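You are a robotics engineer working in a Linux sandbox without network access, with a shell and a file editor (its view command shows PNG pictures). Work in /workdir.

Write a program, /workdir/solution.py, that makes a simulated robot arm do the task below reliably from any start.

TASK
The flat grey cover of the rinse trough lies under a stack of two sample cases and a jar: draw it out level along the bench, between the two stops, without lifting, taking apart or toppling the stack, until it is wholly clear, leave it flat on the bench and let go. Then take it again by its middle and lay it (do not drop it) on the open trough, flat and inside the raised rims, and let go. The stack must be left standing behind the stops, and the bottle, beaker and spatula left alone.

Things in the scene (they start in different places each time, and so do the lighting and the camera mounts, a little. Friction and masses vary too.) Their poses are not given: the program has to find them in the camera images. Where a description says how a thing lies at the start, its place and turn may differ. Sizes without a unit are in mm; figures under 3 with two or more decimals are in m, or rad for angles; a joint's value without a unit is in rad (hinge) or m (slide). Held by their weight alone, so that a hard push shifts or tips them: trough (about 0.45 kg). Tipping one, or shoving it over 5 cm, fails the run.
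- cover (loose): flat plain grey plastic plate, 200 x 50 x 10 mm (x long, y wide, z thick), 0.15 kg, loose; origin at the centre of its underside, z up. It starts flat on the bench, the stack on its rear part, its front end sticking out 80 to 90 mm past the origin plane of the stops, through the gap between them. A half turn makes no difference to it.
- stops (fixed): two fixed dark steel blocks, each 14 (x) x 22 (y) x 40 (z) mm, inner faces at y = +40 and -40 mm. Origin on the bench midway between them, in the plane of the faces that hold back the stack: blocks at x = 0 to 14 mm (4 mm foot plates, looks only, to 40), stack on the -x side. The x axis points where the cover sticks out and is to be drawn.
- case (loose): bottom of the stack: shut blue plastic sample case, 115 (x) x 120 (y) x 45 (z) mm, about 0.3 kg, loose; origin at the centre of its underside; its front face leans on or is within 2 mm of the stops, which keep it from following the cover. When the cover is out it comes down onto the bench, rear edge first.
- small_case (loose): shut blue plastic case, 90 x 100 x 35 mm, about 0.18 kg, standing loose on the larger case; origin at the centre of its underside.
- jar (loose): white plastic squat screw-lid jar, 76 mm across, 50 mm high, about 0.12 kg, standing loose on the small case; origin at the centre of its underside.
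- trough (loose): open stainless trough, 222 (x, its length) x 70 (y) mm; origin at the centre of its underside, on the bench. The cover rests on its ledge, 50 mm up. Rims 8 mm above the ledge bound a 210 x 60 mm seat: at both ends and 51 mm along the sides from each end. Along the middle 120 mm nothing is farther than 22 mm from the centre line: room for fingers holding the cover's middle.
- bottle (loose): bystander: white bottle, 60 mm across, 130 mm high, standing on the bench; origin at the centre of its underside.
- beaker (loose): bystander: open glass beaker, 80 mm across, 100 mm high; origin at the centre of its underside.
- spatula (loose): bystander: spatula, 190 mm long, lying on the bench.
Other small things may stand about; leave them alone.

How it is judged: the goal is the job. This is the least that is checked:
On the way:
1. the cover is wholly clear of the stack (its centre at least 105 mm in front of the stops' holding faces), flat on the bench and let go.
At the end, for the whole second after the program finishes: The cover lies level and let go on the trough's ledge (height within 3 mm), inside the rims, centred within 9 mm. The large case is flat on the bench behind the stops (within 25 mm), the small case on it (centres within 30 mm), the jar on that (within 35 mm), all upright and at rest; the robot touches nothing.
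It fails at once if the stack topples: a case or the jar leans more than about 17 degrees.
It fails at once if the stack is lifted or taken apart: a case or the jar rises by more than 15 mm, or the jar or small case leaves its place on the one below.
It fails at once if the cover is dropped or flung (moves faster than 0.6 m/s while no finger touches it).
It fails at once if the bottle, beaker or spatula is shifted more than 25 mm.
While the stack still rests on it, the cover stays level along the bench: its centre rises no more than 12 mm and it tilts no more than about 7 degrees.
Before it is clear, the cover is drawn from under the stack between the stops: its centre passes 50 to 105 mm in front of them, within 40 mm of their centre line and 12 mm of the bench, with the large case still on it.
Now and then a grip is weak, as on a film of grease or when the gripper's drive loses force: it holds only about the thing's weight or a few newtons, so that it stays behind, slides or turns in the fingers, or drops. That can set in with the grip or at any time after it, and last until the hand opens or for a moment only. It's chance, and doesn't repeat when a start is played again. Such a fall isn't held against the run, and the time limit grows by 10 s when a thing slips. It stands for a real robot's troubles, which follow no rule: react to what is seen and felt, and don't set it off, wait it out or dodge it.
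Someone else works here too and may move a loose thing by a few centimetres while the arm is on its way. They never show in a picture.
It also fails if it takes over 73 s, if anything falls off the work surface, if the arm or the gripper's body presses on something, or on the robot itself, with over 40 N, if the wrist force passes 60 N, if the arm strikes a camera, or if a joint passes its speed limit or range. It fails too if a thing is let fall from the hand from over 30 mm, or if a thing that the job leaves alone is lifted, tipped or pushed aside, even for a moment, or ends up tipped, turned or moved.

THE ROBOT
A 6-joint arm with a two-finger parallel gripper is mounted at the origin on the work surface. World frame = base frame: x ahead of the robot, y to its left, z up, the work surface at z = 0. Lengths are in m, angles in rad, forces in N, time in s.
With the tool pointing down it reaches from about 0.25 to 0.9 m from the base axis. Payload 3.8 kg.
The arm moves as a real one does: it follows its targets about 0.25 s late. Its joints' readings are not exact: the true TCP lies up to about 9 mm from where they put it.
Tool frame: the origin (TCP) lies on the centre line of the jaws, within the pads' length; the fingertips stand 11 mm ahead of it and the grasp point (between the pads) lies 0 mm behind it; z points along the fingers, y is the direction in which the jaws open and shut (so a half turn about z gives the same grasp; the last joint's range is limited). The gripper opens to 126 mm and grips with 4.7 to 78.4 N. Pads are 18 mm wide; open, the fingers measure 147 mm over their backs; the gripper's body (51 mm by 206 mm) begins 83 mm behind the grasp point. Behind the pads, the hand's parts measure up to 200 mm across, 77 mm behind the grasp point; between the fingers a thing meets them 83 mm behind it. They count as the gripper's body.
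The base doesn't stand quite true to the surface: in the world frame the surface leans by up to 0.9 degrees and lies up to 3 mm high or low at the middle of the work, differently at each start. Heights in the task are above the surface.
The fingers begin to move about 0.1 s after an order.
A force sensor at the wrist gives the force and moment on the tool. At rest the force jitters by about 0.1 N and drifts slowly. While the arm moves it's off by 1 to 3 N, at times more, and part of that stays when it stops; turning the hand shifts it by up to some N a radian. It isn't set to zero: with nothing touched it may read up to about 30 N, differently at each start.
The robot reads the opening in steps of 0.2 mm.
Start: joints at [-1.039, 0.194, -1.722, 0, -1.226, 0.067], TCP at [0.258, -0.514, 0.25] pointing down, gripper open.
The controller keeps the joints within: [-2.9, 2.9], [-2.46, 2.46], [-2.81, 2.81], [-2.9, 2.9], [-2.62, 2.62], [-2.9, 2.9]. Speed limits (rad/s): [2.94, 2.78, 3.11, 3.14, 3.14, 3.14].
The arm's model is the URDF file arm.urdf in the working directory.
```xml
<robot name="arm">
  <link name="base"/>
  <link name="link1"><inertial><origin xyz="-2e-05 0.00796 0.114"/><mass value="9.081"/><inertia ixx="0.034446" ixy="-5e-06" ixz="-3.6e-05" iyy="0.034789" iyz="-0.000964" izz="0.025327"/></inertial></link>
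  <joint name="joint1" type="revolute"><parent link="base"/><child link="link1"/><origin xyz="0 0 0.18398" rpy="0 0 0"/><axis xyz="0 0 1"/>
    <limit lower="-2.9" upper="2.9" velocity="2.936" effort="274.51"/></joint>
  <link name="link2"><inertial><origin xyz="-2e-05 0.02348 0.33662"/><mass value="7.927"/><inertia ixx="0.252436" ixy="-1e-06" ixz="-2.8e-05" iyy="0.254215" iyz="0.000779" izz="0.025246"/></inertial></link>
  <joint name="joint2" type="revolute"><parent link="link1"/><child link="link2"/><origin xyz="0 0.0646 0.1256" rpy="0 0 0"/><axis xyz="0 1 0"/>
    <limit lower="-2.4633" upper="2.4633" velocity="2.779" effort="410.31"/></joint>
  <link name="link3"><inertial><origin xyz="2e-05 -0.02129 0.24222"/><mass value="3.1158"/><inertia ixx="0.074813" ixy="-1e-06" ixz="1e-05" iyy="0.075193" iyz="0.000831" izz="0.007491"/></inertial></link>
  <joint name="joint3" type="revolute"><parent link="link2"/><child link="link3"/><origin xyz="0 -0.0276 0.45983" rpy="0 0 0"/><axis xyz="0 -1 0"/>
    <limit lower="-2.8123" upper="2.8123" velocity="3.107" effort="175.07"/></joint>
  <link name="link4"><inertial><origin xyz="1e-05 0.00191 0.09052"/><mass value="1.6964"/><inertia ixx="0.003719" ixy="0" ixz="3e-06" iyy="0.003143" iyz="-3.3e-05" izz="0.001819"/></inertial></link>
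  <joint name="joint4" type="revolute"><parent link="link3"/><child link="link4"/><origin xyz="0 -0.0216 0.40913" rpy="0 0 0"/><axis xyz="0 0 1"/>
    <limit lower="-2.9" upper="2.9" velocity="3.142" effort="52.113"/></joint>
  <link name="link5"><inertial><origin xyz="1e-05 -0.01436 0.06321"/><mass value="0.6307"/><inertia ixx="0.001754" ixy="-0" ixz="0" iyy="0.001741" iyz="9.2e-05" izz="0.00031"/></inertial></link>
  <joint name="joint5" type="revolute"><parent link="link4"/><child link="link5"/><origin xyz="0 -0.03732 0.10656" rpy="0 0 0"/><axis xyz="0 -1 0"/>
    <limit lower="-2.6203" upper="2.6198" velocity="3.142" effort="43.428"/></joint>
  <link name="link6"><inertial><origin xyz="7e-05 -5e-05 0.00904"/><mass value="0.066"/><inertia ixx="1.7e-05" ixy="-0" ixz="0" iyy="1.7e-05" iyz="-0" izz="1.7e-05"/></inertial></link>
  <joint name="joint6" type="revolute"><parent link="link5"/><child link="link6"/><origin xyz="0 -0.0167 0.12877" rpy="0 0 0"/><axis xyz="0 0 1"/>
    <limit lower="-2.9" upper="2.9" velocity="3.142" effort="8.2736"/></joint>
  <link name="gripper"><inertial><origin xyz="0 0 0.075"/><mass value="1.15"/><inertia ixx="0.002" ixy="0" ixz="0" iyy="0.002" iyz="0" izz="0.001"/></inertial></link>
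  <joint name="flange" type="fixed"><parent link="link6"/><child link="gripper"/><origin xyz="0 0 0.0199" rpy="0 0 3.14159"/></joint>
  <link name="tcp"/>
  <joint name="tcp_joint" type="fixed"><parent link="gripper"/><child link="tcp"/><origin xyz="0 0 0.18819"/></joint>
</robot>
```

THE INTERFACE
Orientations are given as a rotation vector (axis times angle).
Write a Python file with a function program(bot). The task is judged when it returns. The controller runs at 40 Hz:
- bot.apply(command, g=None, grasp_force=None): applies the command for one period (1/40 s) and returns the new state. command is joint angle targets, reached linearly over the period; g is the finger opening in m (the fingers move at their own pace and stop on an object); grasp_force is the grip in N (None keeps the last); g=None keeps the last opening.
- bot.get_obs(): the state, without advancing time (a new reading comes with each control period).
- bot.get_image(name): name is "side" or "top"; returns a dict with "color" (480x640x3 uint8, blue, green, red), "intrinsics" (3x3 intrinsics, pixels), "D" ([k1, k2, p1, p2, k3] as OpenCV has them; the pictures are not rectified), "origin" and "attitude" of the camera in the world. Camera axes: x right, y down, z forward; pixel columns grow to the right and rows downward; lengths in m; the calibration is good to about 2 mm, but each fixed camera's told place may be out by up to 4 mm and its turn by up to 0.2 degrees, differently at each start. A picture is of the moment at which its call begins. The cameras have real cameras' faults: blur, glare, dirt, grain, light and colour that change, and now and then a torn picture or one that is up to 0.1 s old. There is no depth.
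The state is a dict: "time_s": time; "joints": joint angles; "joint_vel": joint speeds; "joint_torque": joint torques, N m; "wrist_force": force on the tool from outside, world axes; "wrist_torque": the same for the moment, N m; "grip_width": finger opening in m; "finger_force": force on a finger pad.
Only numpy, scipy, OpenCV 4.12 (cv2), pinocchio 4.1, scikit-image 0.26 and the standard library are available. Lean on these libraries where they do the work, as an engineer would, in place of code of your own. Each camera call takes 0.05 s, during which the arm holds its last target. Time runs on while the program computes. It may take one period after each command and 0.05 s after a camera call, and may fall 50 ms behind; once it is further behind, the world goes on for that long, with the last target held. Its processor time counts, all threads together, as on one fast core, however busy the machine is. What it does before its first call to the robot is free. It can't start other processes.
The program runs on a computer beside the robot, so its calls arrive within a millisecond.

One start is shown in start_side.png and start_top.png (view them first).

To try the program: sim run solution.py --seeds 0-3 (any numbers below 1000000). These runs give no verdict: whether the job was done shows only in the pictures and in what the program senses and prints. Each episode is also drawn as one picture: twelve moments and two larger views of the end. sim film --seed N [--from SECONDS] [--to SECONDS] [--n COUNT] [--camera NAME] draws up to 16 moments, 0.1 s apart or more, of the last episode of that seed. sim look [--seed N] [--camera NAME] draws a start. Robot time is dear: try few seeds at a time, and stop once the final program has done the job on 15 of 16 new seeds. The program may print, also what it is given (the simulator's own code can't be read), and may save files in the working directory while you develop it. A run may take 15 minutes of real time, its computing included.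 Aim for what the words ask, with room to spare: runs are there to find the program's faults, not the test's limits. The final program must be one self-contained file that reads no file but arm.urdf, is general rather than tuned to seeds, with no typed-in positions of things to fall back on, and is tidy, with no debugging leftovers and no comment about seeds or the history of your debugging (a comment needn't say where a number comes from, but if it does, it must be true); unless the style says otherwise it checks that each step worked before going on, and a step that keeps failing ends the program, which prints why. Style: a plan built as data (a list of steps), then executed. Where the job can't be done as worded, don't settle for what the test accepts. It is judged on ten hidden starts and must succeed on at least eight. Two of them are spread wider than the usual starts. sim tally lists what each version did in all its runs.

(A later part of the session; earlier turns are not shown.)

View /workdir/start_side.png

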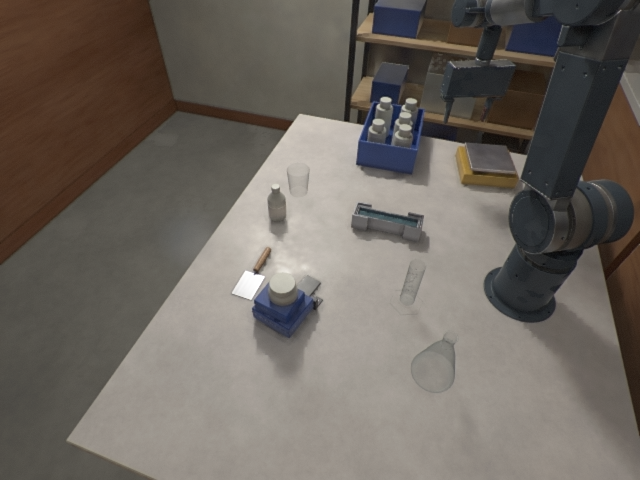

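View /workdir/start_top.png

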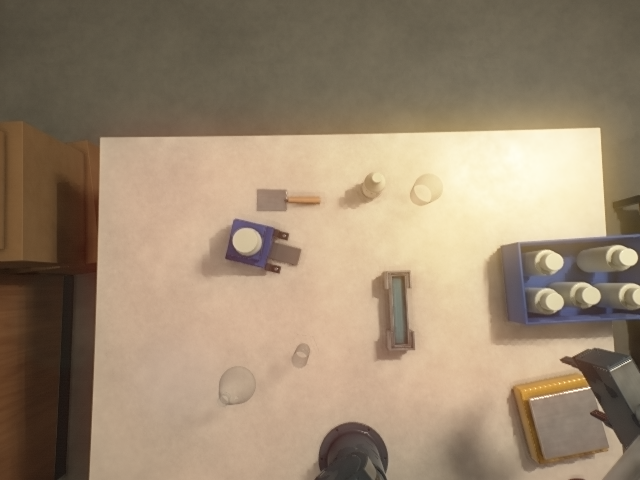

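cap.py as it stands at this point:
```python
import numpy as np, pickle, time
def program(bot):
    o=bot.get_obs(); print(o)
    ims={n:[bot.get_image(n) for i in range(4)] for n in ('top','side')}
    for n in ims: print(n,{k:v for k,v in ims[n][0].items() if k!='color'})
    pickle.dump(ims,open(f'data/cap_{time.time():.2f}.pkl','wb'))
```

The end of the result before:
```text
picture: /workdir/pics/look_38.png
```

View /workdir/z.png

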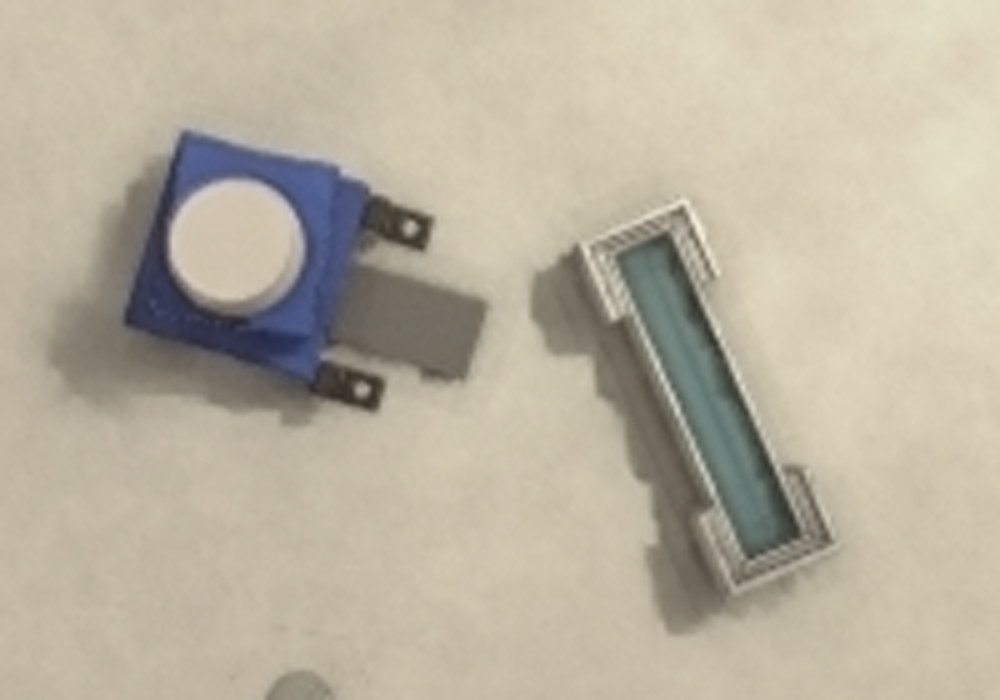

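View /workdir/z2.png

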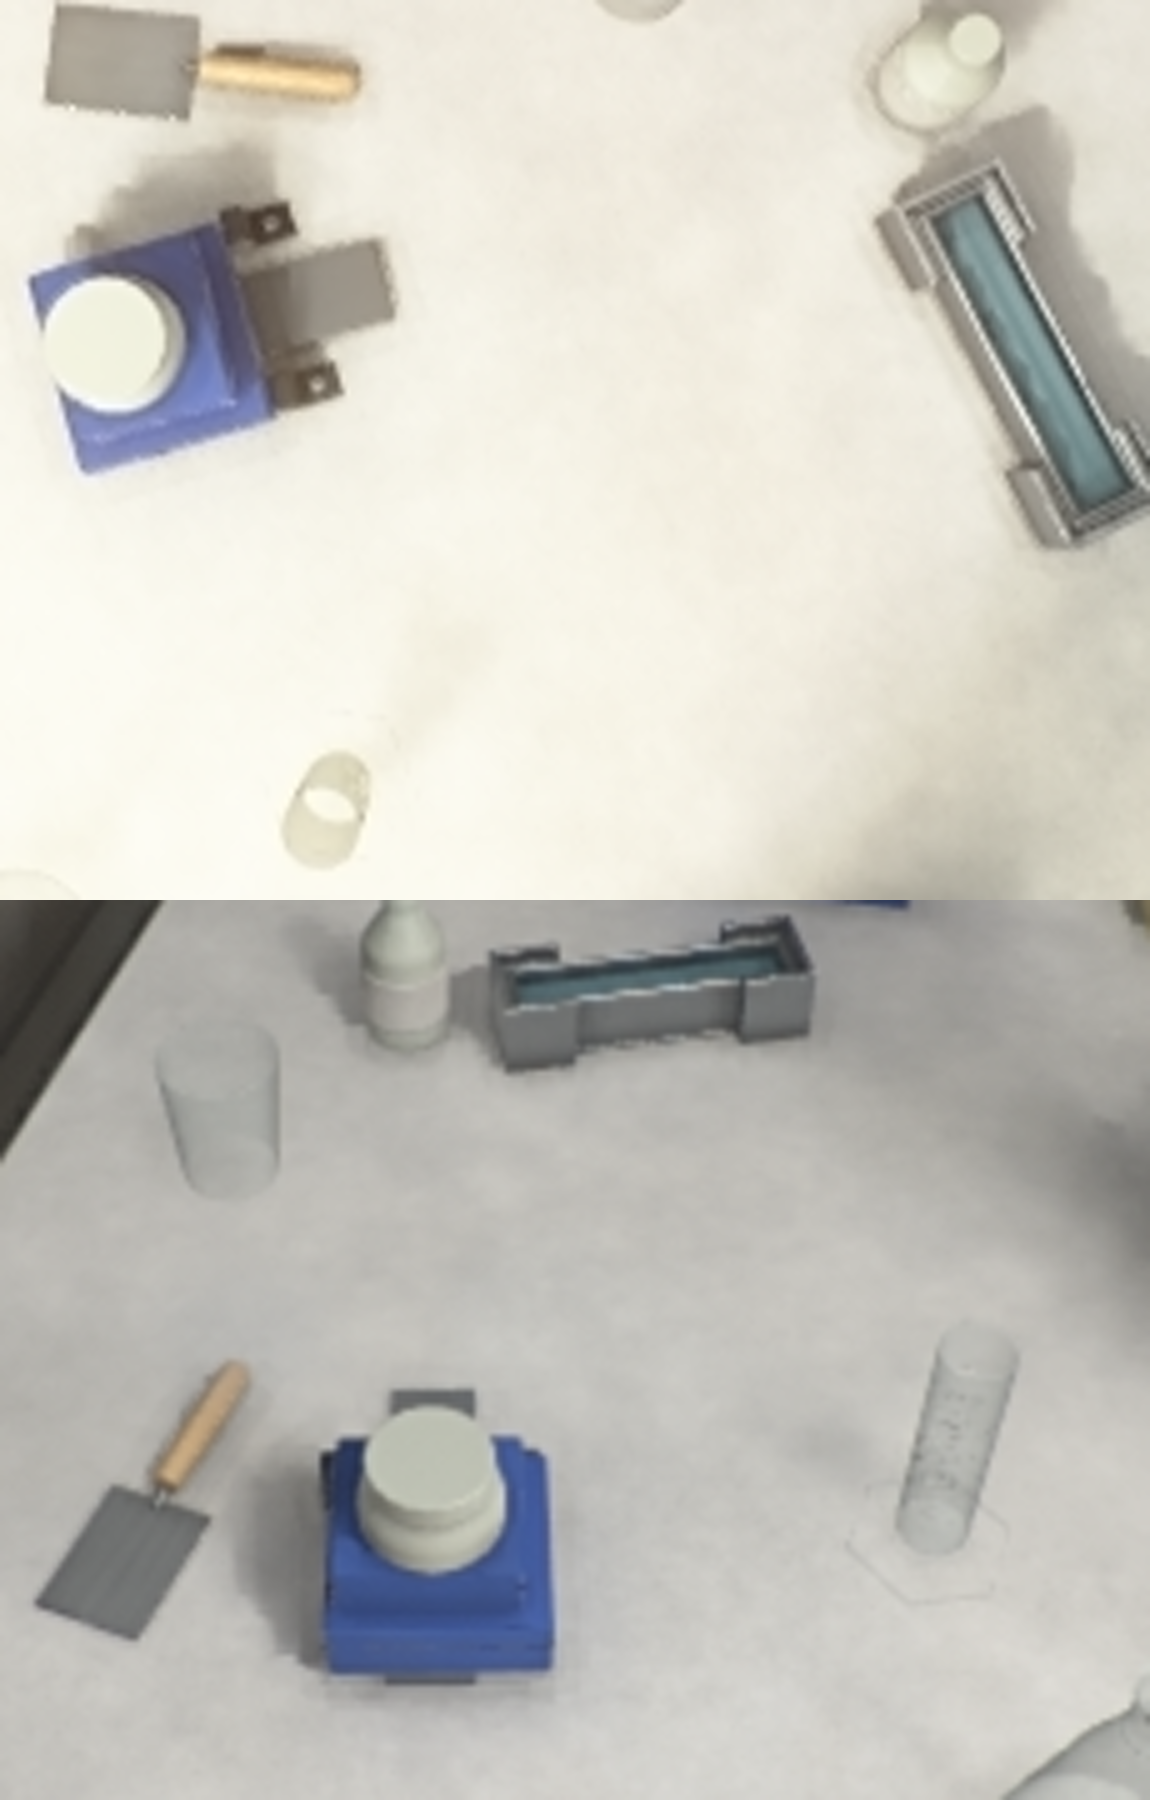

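```bash
cd /workdir; cd data; mv cap_1799222850.82.pkl s1.pkl; mv cap_1799222852.44.pkl s0.pkl; cd ..
cat > cap.py <<'E'
import pickle
def program(bot):
    ims={n:[bot.get_image(n) for i in range(4)] for n in ('top','side')}
    pickle.dump(ims,open('data/last.pkl','wb'))
E
for s in 2 3 4 6 8 9 11 12 13 15 16 17 18 20; do sim run cap.py --seeds $s | head -1; mv data/last.pkl data/s$s.pkl; done
for s in $(seq 24 119); do f=$(sim look --seed $s --camera top | awk '{print $2}'); mv $f looks/top_$s.png; done
python3 -c "
import pickle,glob,numpy as np
for f in sorted(glob.glob('data/s*.pkl')):
  d=pickle.load(open(f,'rb'))
  print(f,[ (d[n][0]['origin'].round(3),d[n][0]['attitude'].round(3), [round(float(np.std(d[n][i]['color'].astype(float)-d[n][i+1]['color'])),1) for i in range(3)]) for n in d])
"
```

```text
seed 2: ran (1.7 s)
seed 3: ran (1.76 s, 0.06 s of it while the program computed)
seed 4: ran (1.7 s)
seed 6: ran (1.7 s)
seed 8: ran (1.7 s)
seed 9: ran (1.7 s)
seed 11: ran (1.7 s)
seed 12: ran (1.7 s)
seed 13: ran (1.82 s, 0.12 s of it while the program computed)
seed 15: ran (1.78 s, 0.08 s of it while the program computed)
seed 16: ran (1.7 s)
seed 17: ran (1.7 s)
seed 18: ran (1.7 s)
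seed 20: ran (1.84 s, 0.14 s of it while the program computed)
data/s0.pkl [(array([0.496, 0.046, 1.219]), array([-2.165,  2.178, -0.094]), [0.7, 0.7, 0.7]), (array([0.38 , 0.808, 0.911]), array([-0.427,  2.796, -1.118]), [1.3, 1.3, 1.3])]
data/s1.pkl [(array([0.496, 0.067, 1.24 ]), array([-2.154,  2.198, -0.098]), [0.7, 0.7, 0.7]), (array([0.39 , 0.831, 0.918]), array([-0.371,  2.805, -1.115]), [4.0, 5.2, 4.0])]
data/s11.pkl [(array([0.48 , 0.065, 1.245]), array([-2.158,  2.173, -0.099]), [20.9, 27.0, 20.6]), (array([0.38 , 0.819, 0.935]), array([-0.359,  2.825, -1.08 ]), [25.1, 32.6, 24.3])]
data/s12.pkl [(array([0.488, 0.082, 1.232]), array([-2.189,  2.177, -0.129]), [2.2, 2.2, 2.2]), (array([0.354, 0.84 , 0.927]), array([-0.416,  2.774, -1.095]), [11.1, 14.4, 11.1])]
data/s13.pkl [(array([0.524, 0.058, 1.244]), array([-2.176,  2.199, -0.061]), [6.8, 6.8, 6.8]), (array([0.374, 0.819, 0.936]), array([-0.44 ,  2.797, -1.115]), [1.4, 1.5, 1.5])]
data/s15.pkl [(array([0.482, 0.057, 1.24 ]), array([-2.184,  2.151, -0.079]), [1.5, 1.5, 1.5]), (array([0.372, 0.816, 0.938]), array([-0.445,  2.794, -1.093]), [3.5, 3.0, 3.7])]
data/s16.pkl [(array([0.495, 0.052, 1.243]), array([-2.139,  2.186, -0.087]), [7.0, 6.9, 6.9]), (array([0.399, 0.811, 0.905]), array([-0.31 ,  2.816, -1.117]), [1.7, 1.7, 1.7])]
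data/s17.pkl [(array([0.514, 0.063, 1.229]), array([-2.202,  2.162, -0.052]), [5.4, 7.1, 5.4]), (array([0.373, 0.797, 0.913]), array([-0.395,  2.792, -1.095]), [4.5, 4.9, 4.5])]
data/s18.pkl [(array([0.484, 0.047, 1.244]), array([-2.195,  2.143, -0.062]), [1.8, 1.9, 1.8]), (array([0.357, 0.823, 0.936]), array([-0.388,  2.78 , -1.094]), [1.5, 1.5, 1.5])]
data/s2.pkl [(array([0.487, 0.071, 1.241]), array([-2.195,  2.161, -0.125]), [7.4, 8.0, 7.4]), (array([0.372, 0.823, 0.945]), array([-0.421,  2.789, -1.103]), [2.0, 1.8, 1.5])]
data/s20.pkl [(array([0.501, 0.095, 1.243]), array([-2.203,  2.205, -0.128]), [35.2, 38.5, 29.6]), (array([0.36 , 0.814, 0.904]), array([-0.363,  2.789, -1.098]), [1.4, 1.4, 1.6])]
data/s3.pkl [(array([0.485, 0.062, 1.239]), array([-2.197,  2.148, -0.073]), [2.0, 2.1, 2.0]), (array([0.346, 0.834, 0.9  ]), array([-0.398,  2.764, -1.159]), [1.6, 1.6, 1.6])]
data/s4.pkl [(array([0.492, 0.057, 1.247]), array([-2.18 ,  2.152, -0.091]), [6.2, 8.3, 6.3]), (array([0.403, 0.807, 0.934]), array([-0.353,  2.835, -1.112]), [4.9, 5.5, 5.0])]
data/s6.pkl [(array([0.53 , 0.049, 1.234]), array([-2.201,  2.175, -0.069]), [8.9, 9.8, 8.9]), (array([0.39 , 0.812, 0.921]), array([-0.411,  2.81 , -1.145]), [7.9, 10.6, 8.1])]
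data/s8.pkl [(array([0.518, 0.078, 1.233]), array([-2.226,  2.172, -0.105]), [8.8, 11.6, 8.9]), (array([0.399, 0.82 , 0.939]), array([-0.381,  2.815, -1.113]), [1.4, 1.4, 1.4])]
data/s9.pkl [(array([0.501, 0.072, 1.243]), array([-2.151,  2.207, -0.108]), [11.5, 11.6, 11.6]), (array([0.402, 0.837, 0.923]), array([-0.441,  2.809, -1.127]), [2.6, 2.3, 1.9])]
```

```bash
cd /workdir; python3 -c "
import cv2,numpy as np,pickle,glob
rows=[]
for s in (11,20,0):
  d=pickle.load(open(f'data/s{s}.pkl','rb'))
  rows.append(np.hstack([i['color'][130:430,150:500] for i in d['top']]))
  if s==11: rows.append(np.hstack([i['color'][130:430,150:500] for i in d['side']]))
cv2.imwrite('z.png',np.vstack(rows))
ims=[cv2.imread(f'looks/top_{s}.png')[130:400,160:500] for s in range(24,84)]
for k in range(2):
  cv2.imwrite(f'm{k}.png',np.vstack([np.hstack(ims[k*30+r*5:k*30+r*5+5]) for r in range(6)]))
"
```

View /workdir/z.png

View /workdir/m0.png

View /workdir/m1.png

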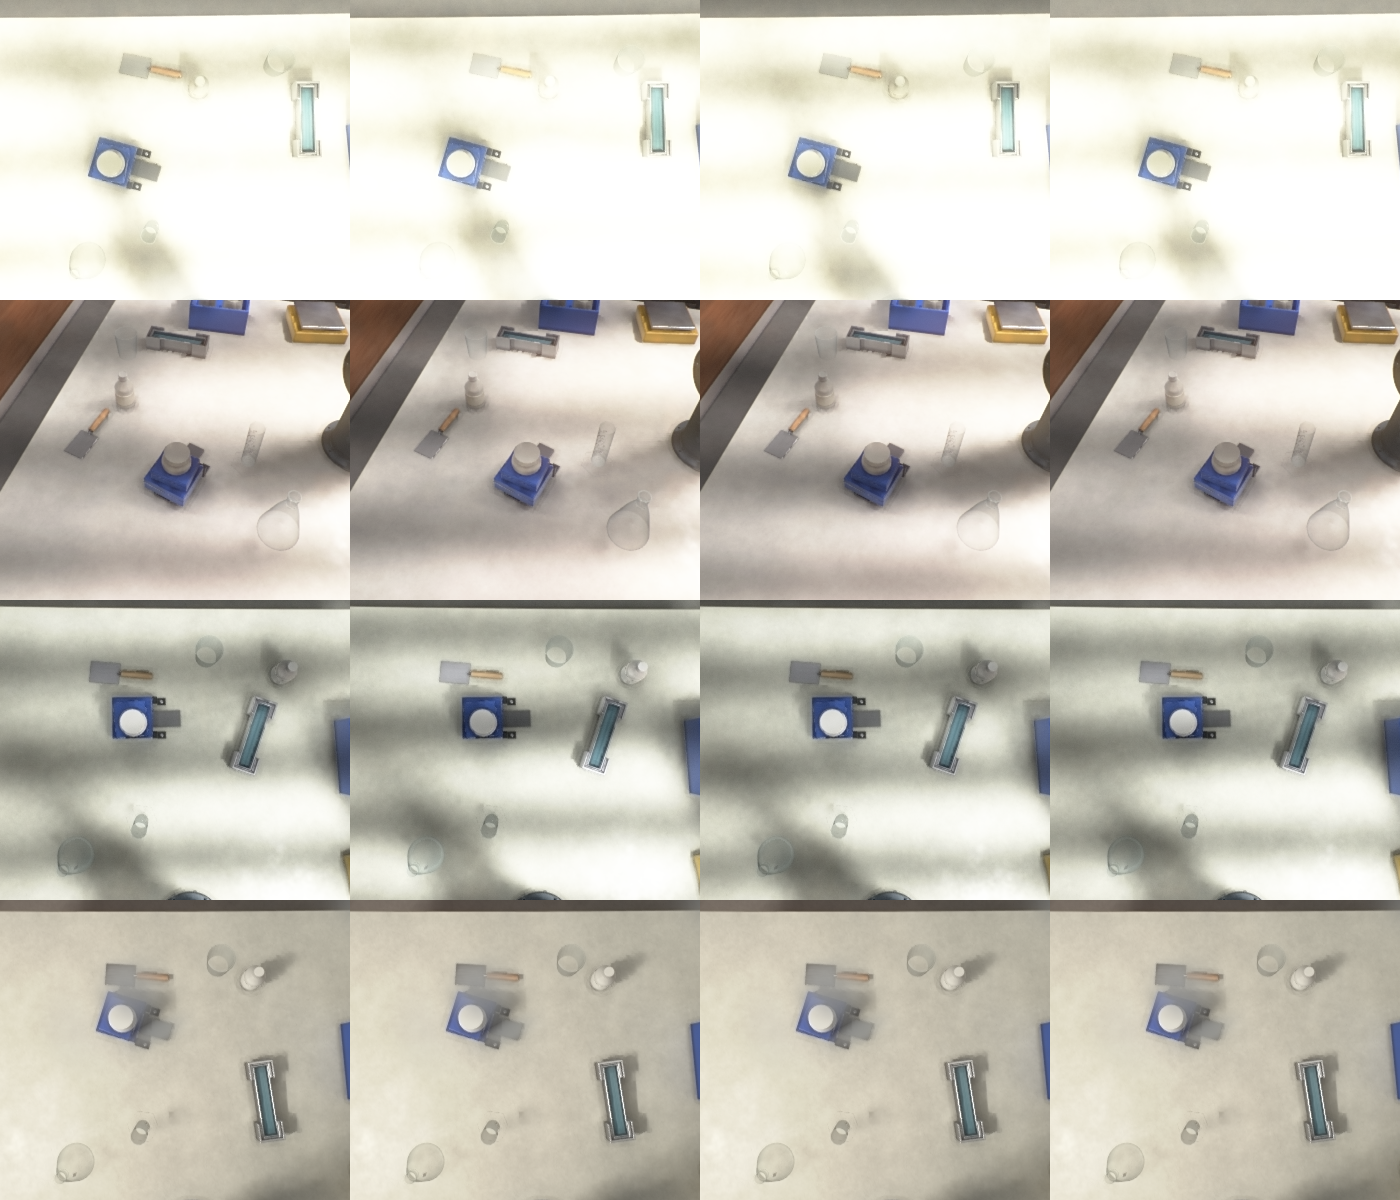

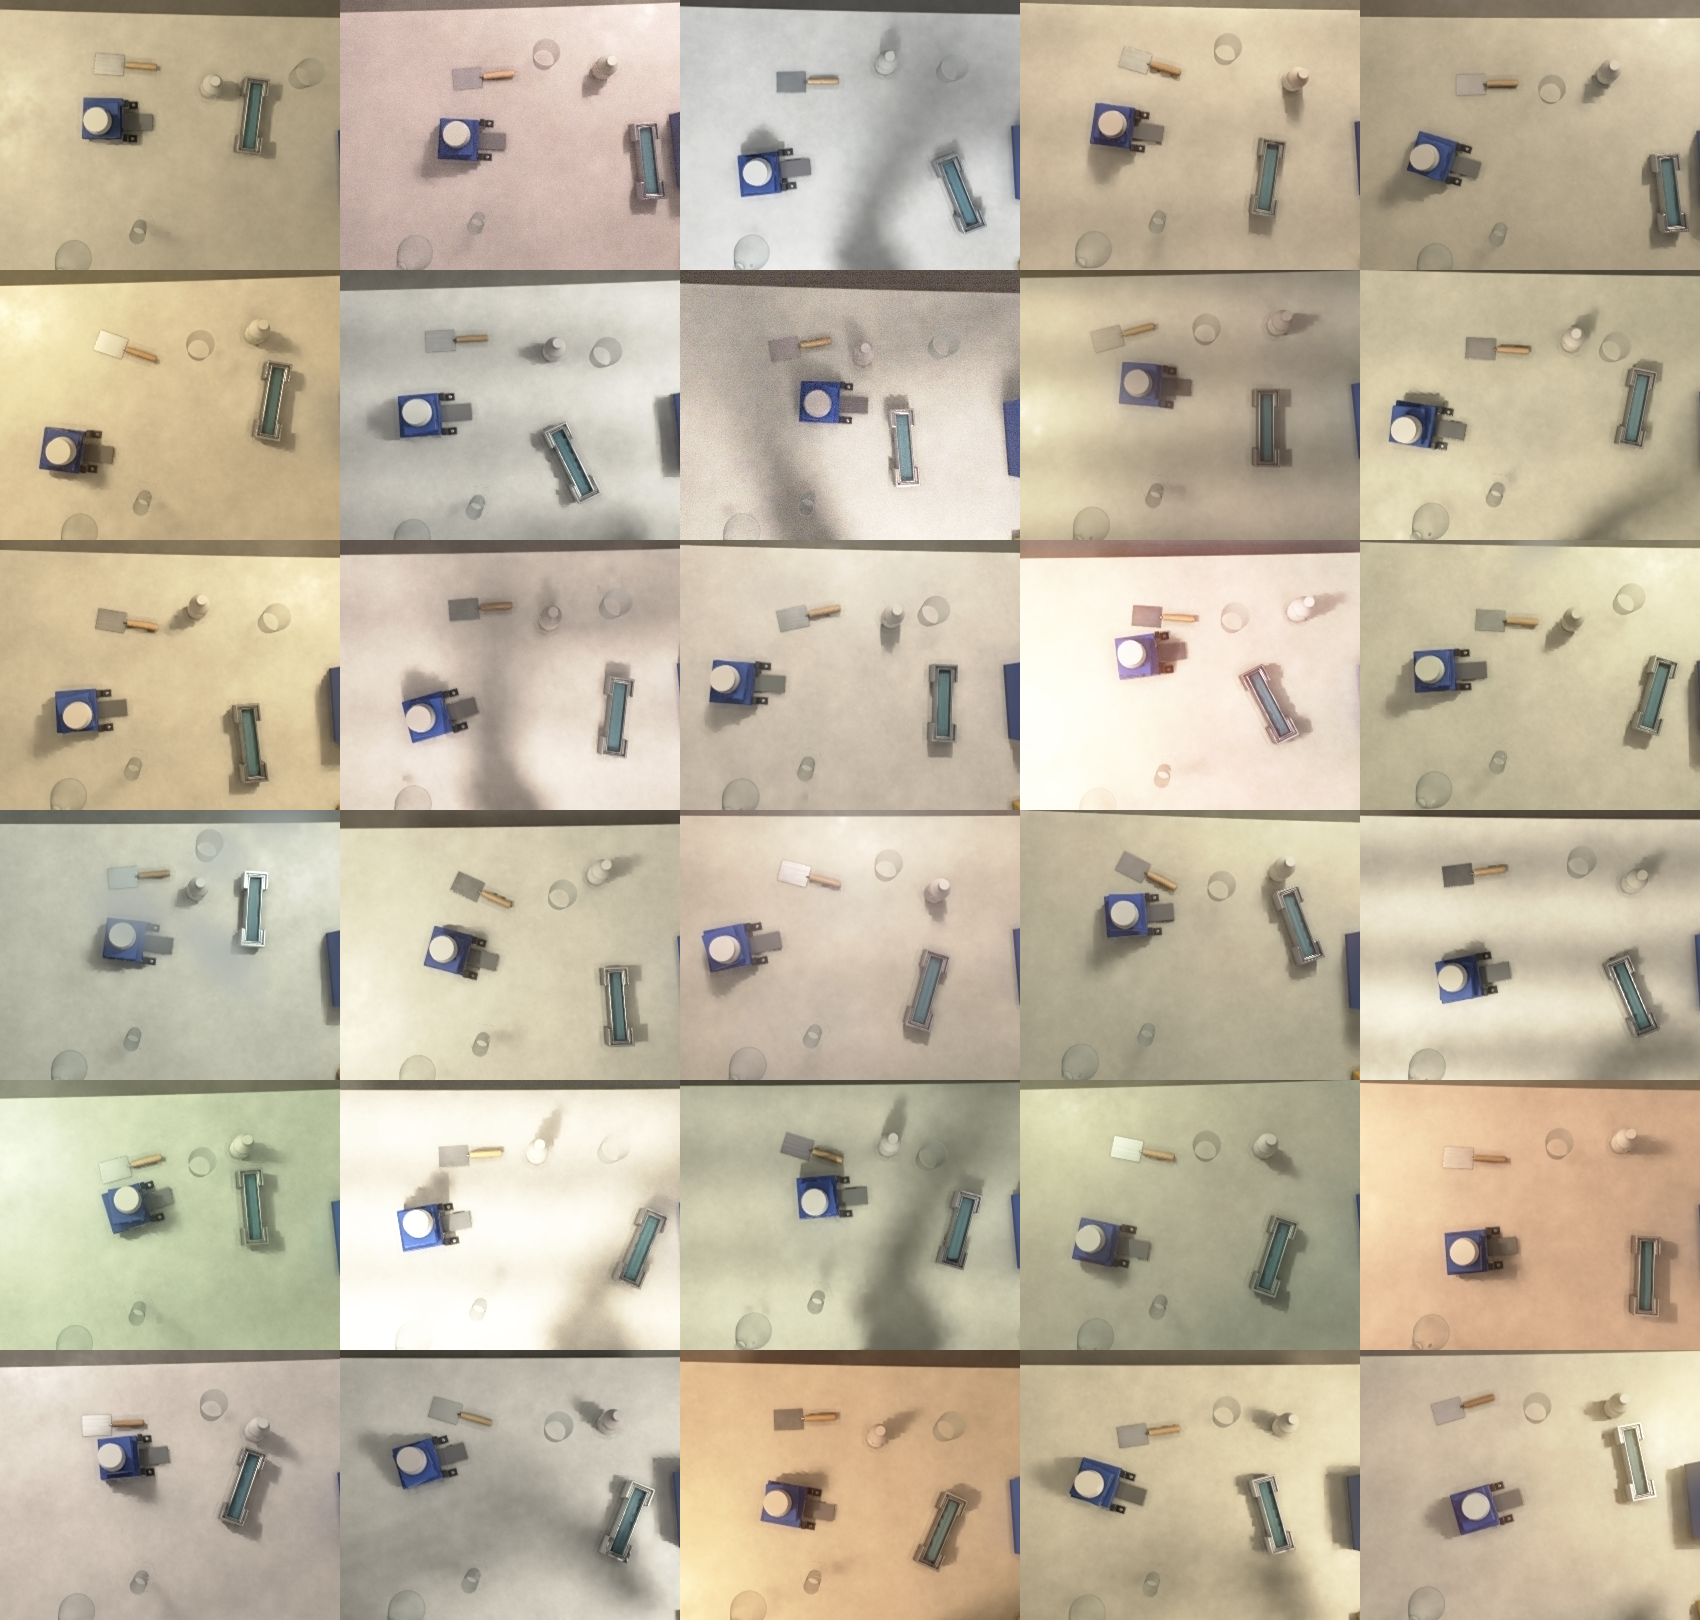

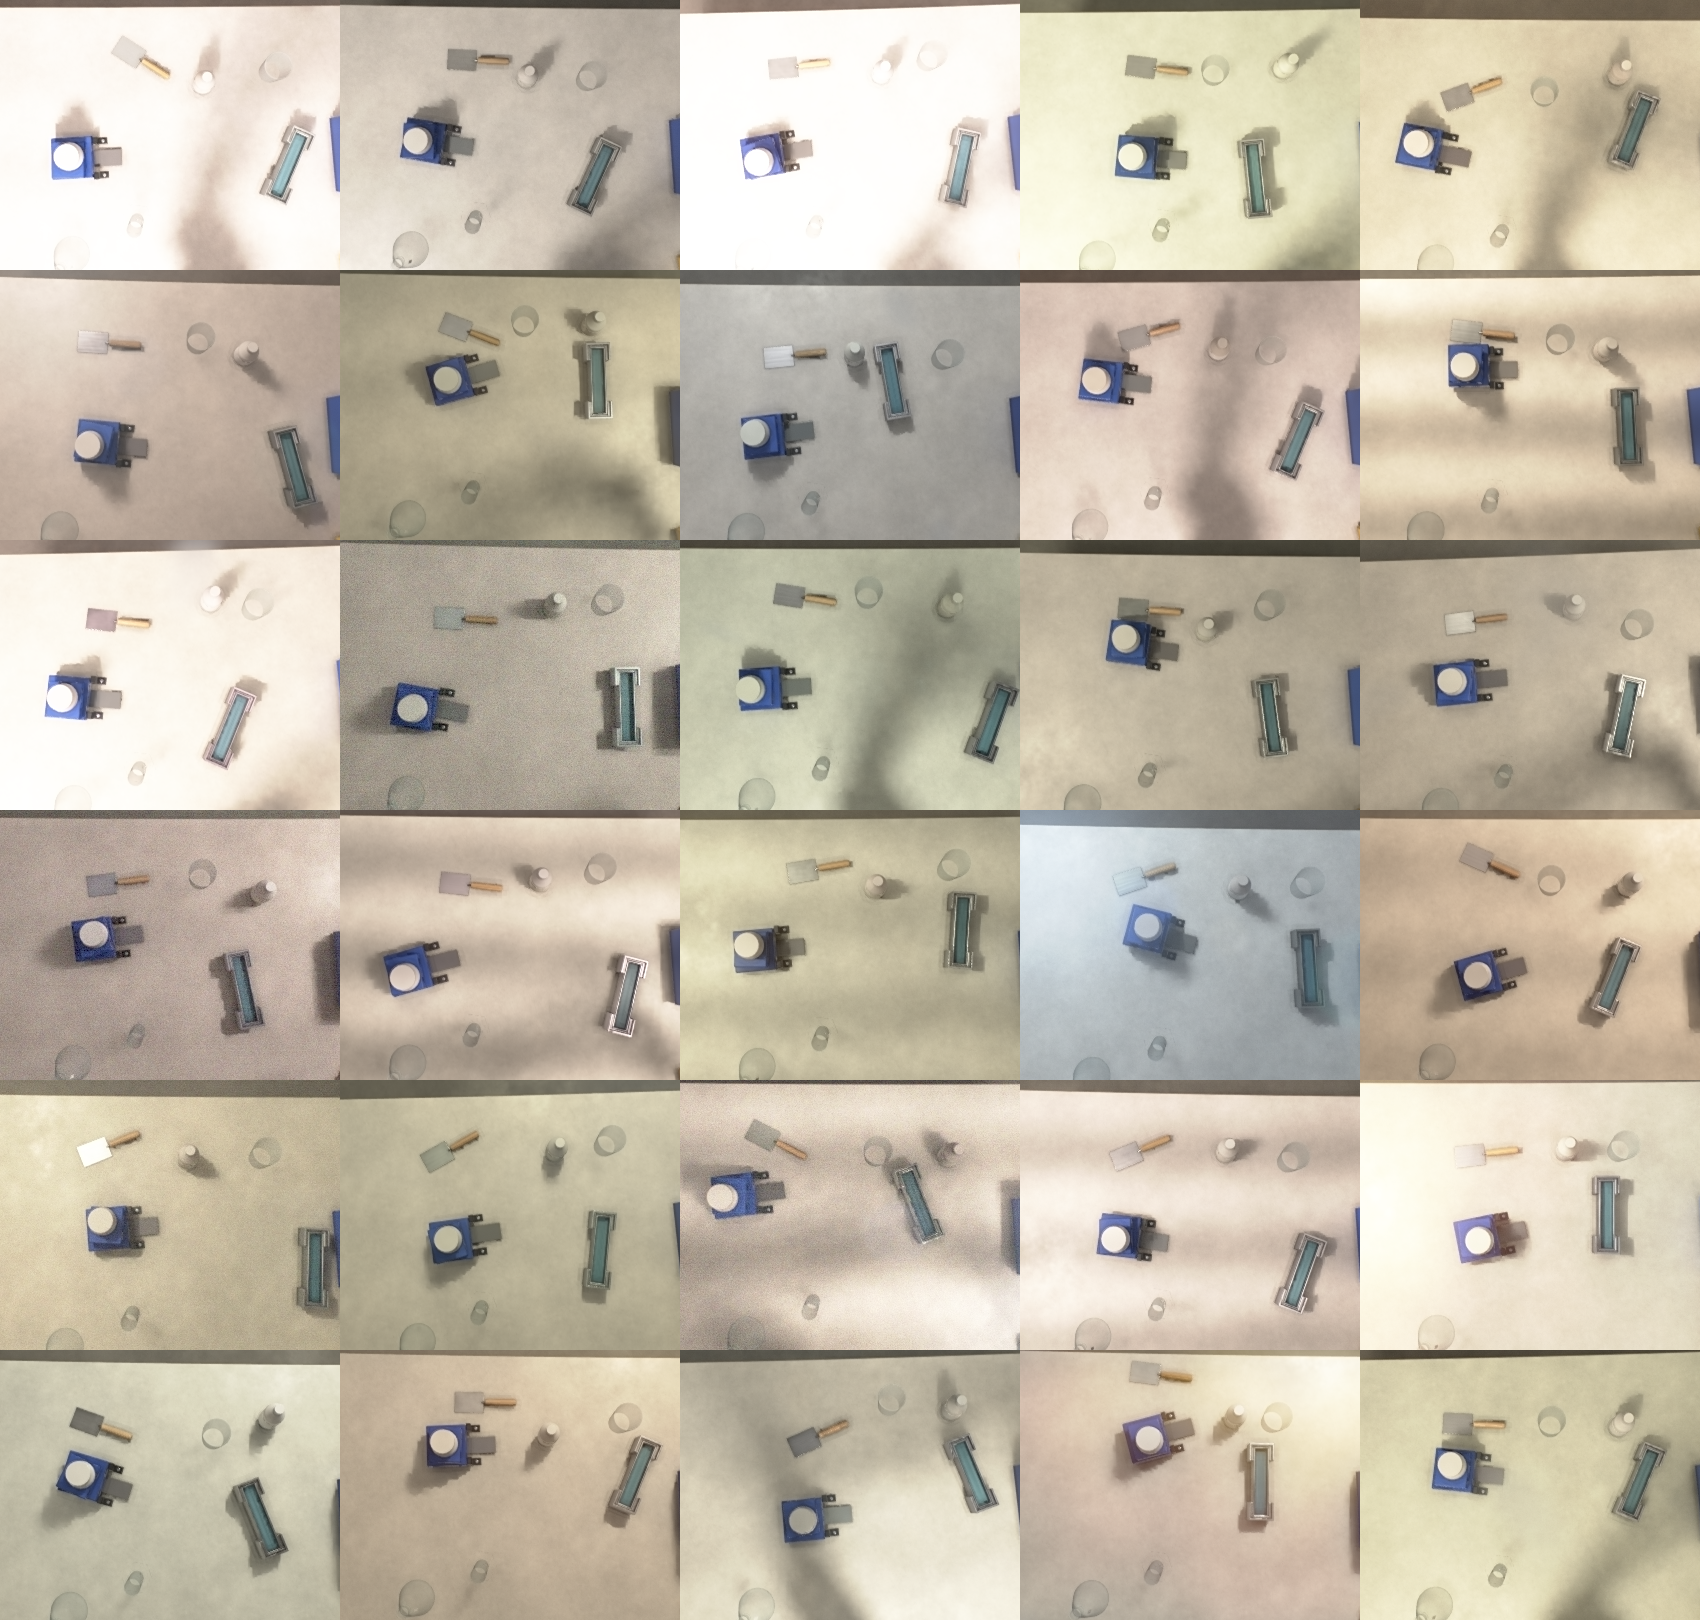

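```bash
cd /workdir; cat > vis.py <<'E'
import cv2
import numpy as np
from scipy.spatial.transform import Rotation
from scipy import ndimage, optimize
cv2.setNumThreads(1)

def rot2(a):
    return np.array([[np.cos(a), -np.sin(a)], [np.sin(a), np.cos(a)]])

class View:
    ZOOM = 2
    def __init__(self, shots):
        s = shots[0]
        self.origin = np.asarray(s["origin"], float)
        self.K = np.array(s["intrinsics"], float)
        self.K[:2] *= self.ZOOM
        R = Rotation.from_rotvec(s["attitude"]).as_matrix()
        self.P = self.K @ R.T
        mean = np.mean([x["color"] for x in shots], axis=0, dtype=np.float32)
        size = (mean.shape[1] * self.ZOOM, mean.shape[0] * self.ZOOM)
        maps = cv2.initUndistortRectifyMap(np.asarray(s["intrinsics"]), np.asarray(s["D"]), None, self.K, size, cv2.CV_32FC1)
        self.image = cv2.remap(mean, *maps, cv2.INTER_CUBIC, borderMode=cv2.BORDER_REPLICATE)
    def project(self, pts):
        h = (pts - self.origin) @ self.P.T
        return (h[..., :2] / h[..., 2:]).astype(np.float32)
    def ortho(self, xs, ys, z, pose=(0,0,0)):
        g=np.stack(np.meshgrid(xs,ys),-1)@rot2(pose[2]).T+pose[:2]
        uv=self.project(np.dstack([g,np.full(g.shape[:2],z)]))
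        return cv2.remap(self.image,uv,None,cv2.INTER_LINEAR,borderMode=cv2.BORDER_REPLICATE)
E
cat > t1.py <<'E'
from vis import *
import pickle,glob
out=[]
for s in (0,1,3,12,15,18):
    d=pickle.load(open(f'data/s{s}.pkl','rb')); v=View(d['top']); w=View(d['side'])
    xs=np.arange(.25,.85,.002); ys=np.arange(-.38,.1,.002)
    o=v.ortho(xs,ys,.045); t=cv2.GaussianBlur((o[...,1]-o[...,2])/(o.sum(2)+30),(0,0),1)
    t[o[...,0]>1.25*o[...,1]]=np.median(t)
    m=t>(np.median(t)+t.max())/2
    l,n=ndimage.label(m); k=np.argmax(np.bincount(l.ravel())[1:])+1
    iy,ix=np.nonzero(l==k); p=np.c_[xs[ix],ys[iy]]; c=p.mean(0); e=np.linalg.svd(p-c,full_matrices=False)[2][0]; a=np.arctan(e[1]/e[0])
    print(s,c,a)
    X=np.arange(-.14,.14,.0004);Y=np.arange(-.055,.055,.0004)
    im=v.ortho(X,Y,.054,np.r_[c,a]).clip(0,255).astype('uint8').copy()
    for x in (-.111,-.06,.06,.111): cv2.line(im,(int((x+.14)/.0004),0),(int((x+.14)/.0004),30),(0,0,255))
    for y in (-.035,-.022,.022,.035): cv2.line(im,(0,int((y+.055)/.0004)),(40,int((y+.055)/.0004)),(0,0,255))
    u=w.project(np.r_[c,.03]).astype(int)
    out.append(np.hstack([im,cv2.resize(w.image[u[1]-45:u[1]+45,u[0]-110:u[0]+110],(672,im.shape[0]),interpolation=cv2.INTER_CUBIC).clip(0,255).astype('uint8')]))
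cv2.imwrite('z.png',np.vstack(out))
d=pickle.load(open(f'data/s3.pkl','rb')); v=View(d['top']); w=View(d['side'])
cv2.imwrite('z2.png',np.vstack([cv2.resize(v.image[300:760,420:920],None,fx=2,fy=2),cv2.resize(w.image[300:760,420:920],None,fx=2,fy=2)]))
E
python3 t1.py
```

View /workdir/z.png

View /workdir/z2.png

```text
0 [ 0.38253638 -0.20749134] 0.12702786614353925
1 [ 0.54244694 -0.26595217] 0.4336816433193552
3 [ 0.53556334 -0.11482839] -0.1735875036951164
12 [ 0.59706503 -0.17721041] 0.33573931243734617
15 [ 0.48885587 -0.09197771] 0.4198158909840764
18 [ 0.40836089 -0.29471785] -0.44463068049436444
[ WARN:0@5.227] global loadsave.cpp:1063 imwrite_ Unsupported depth image for selected encoder is fallbacked to CV_8U.
```

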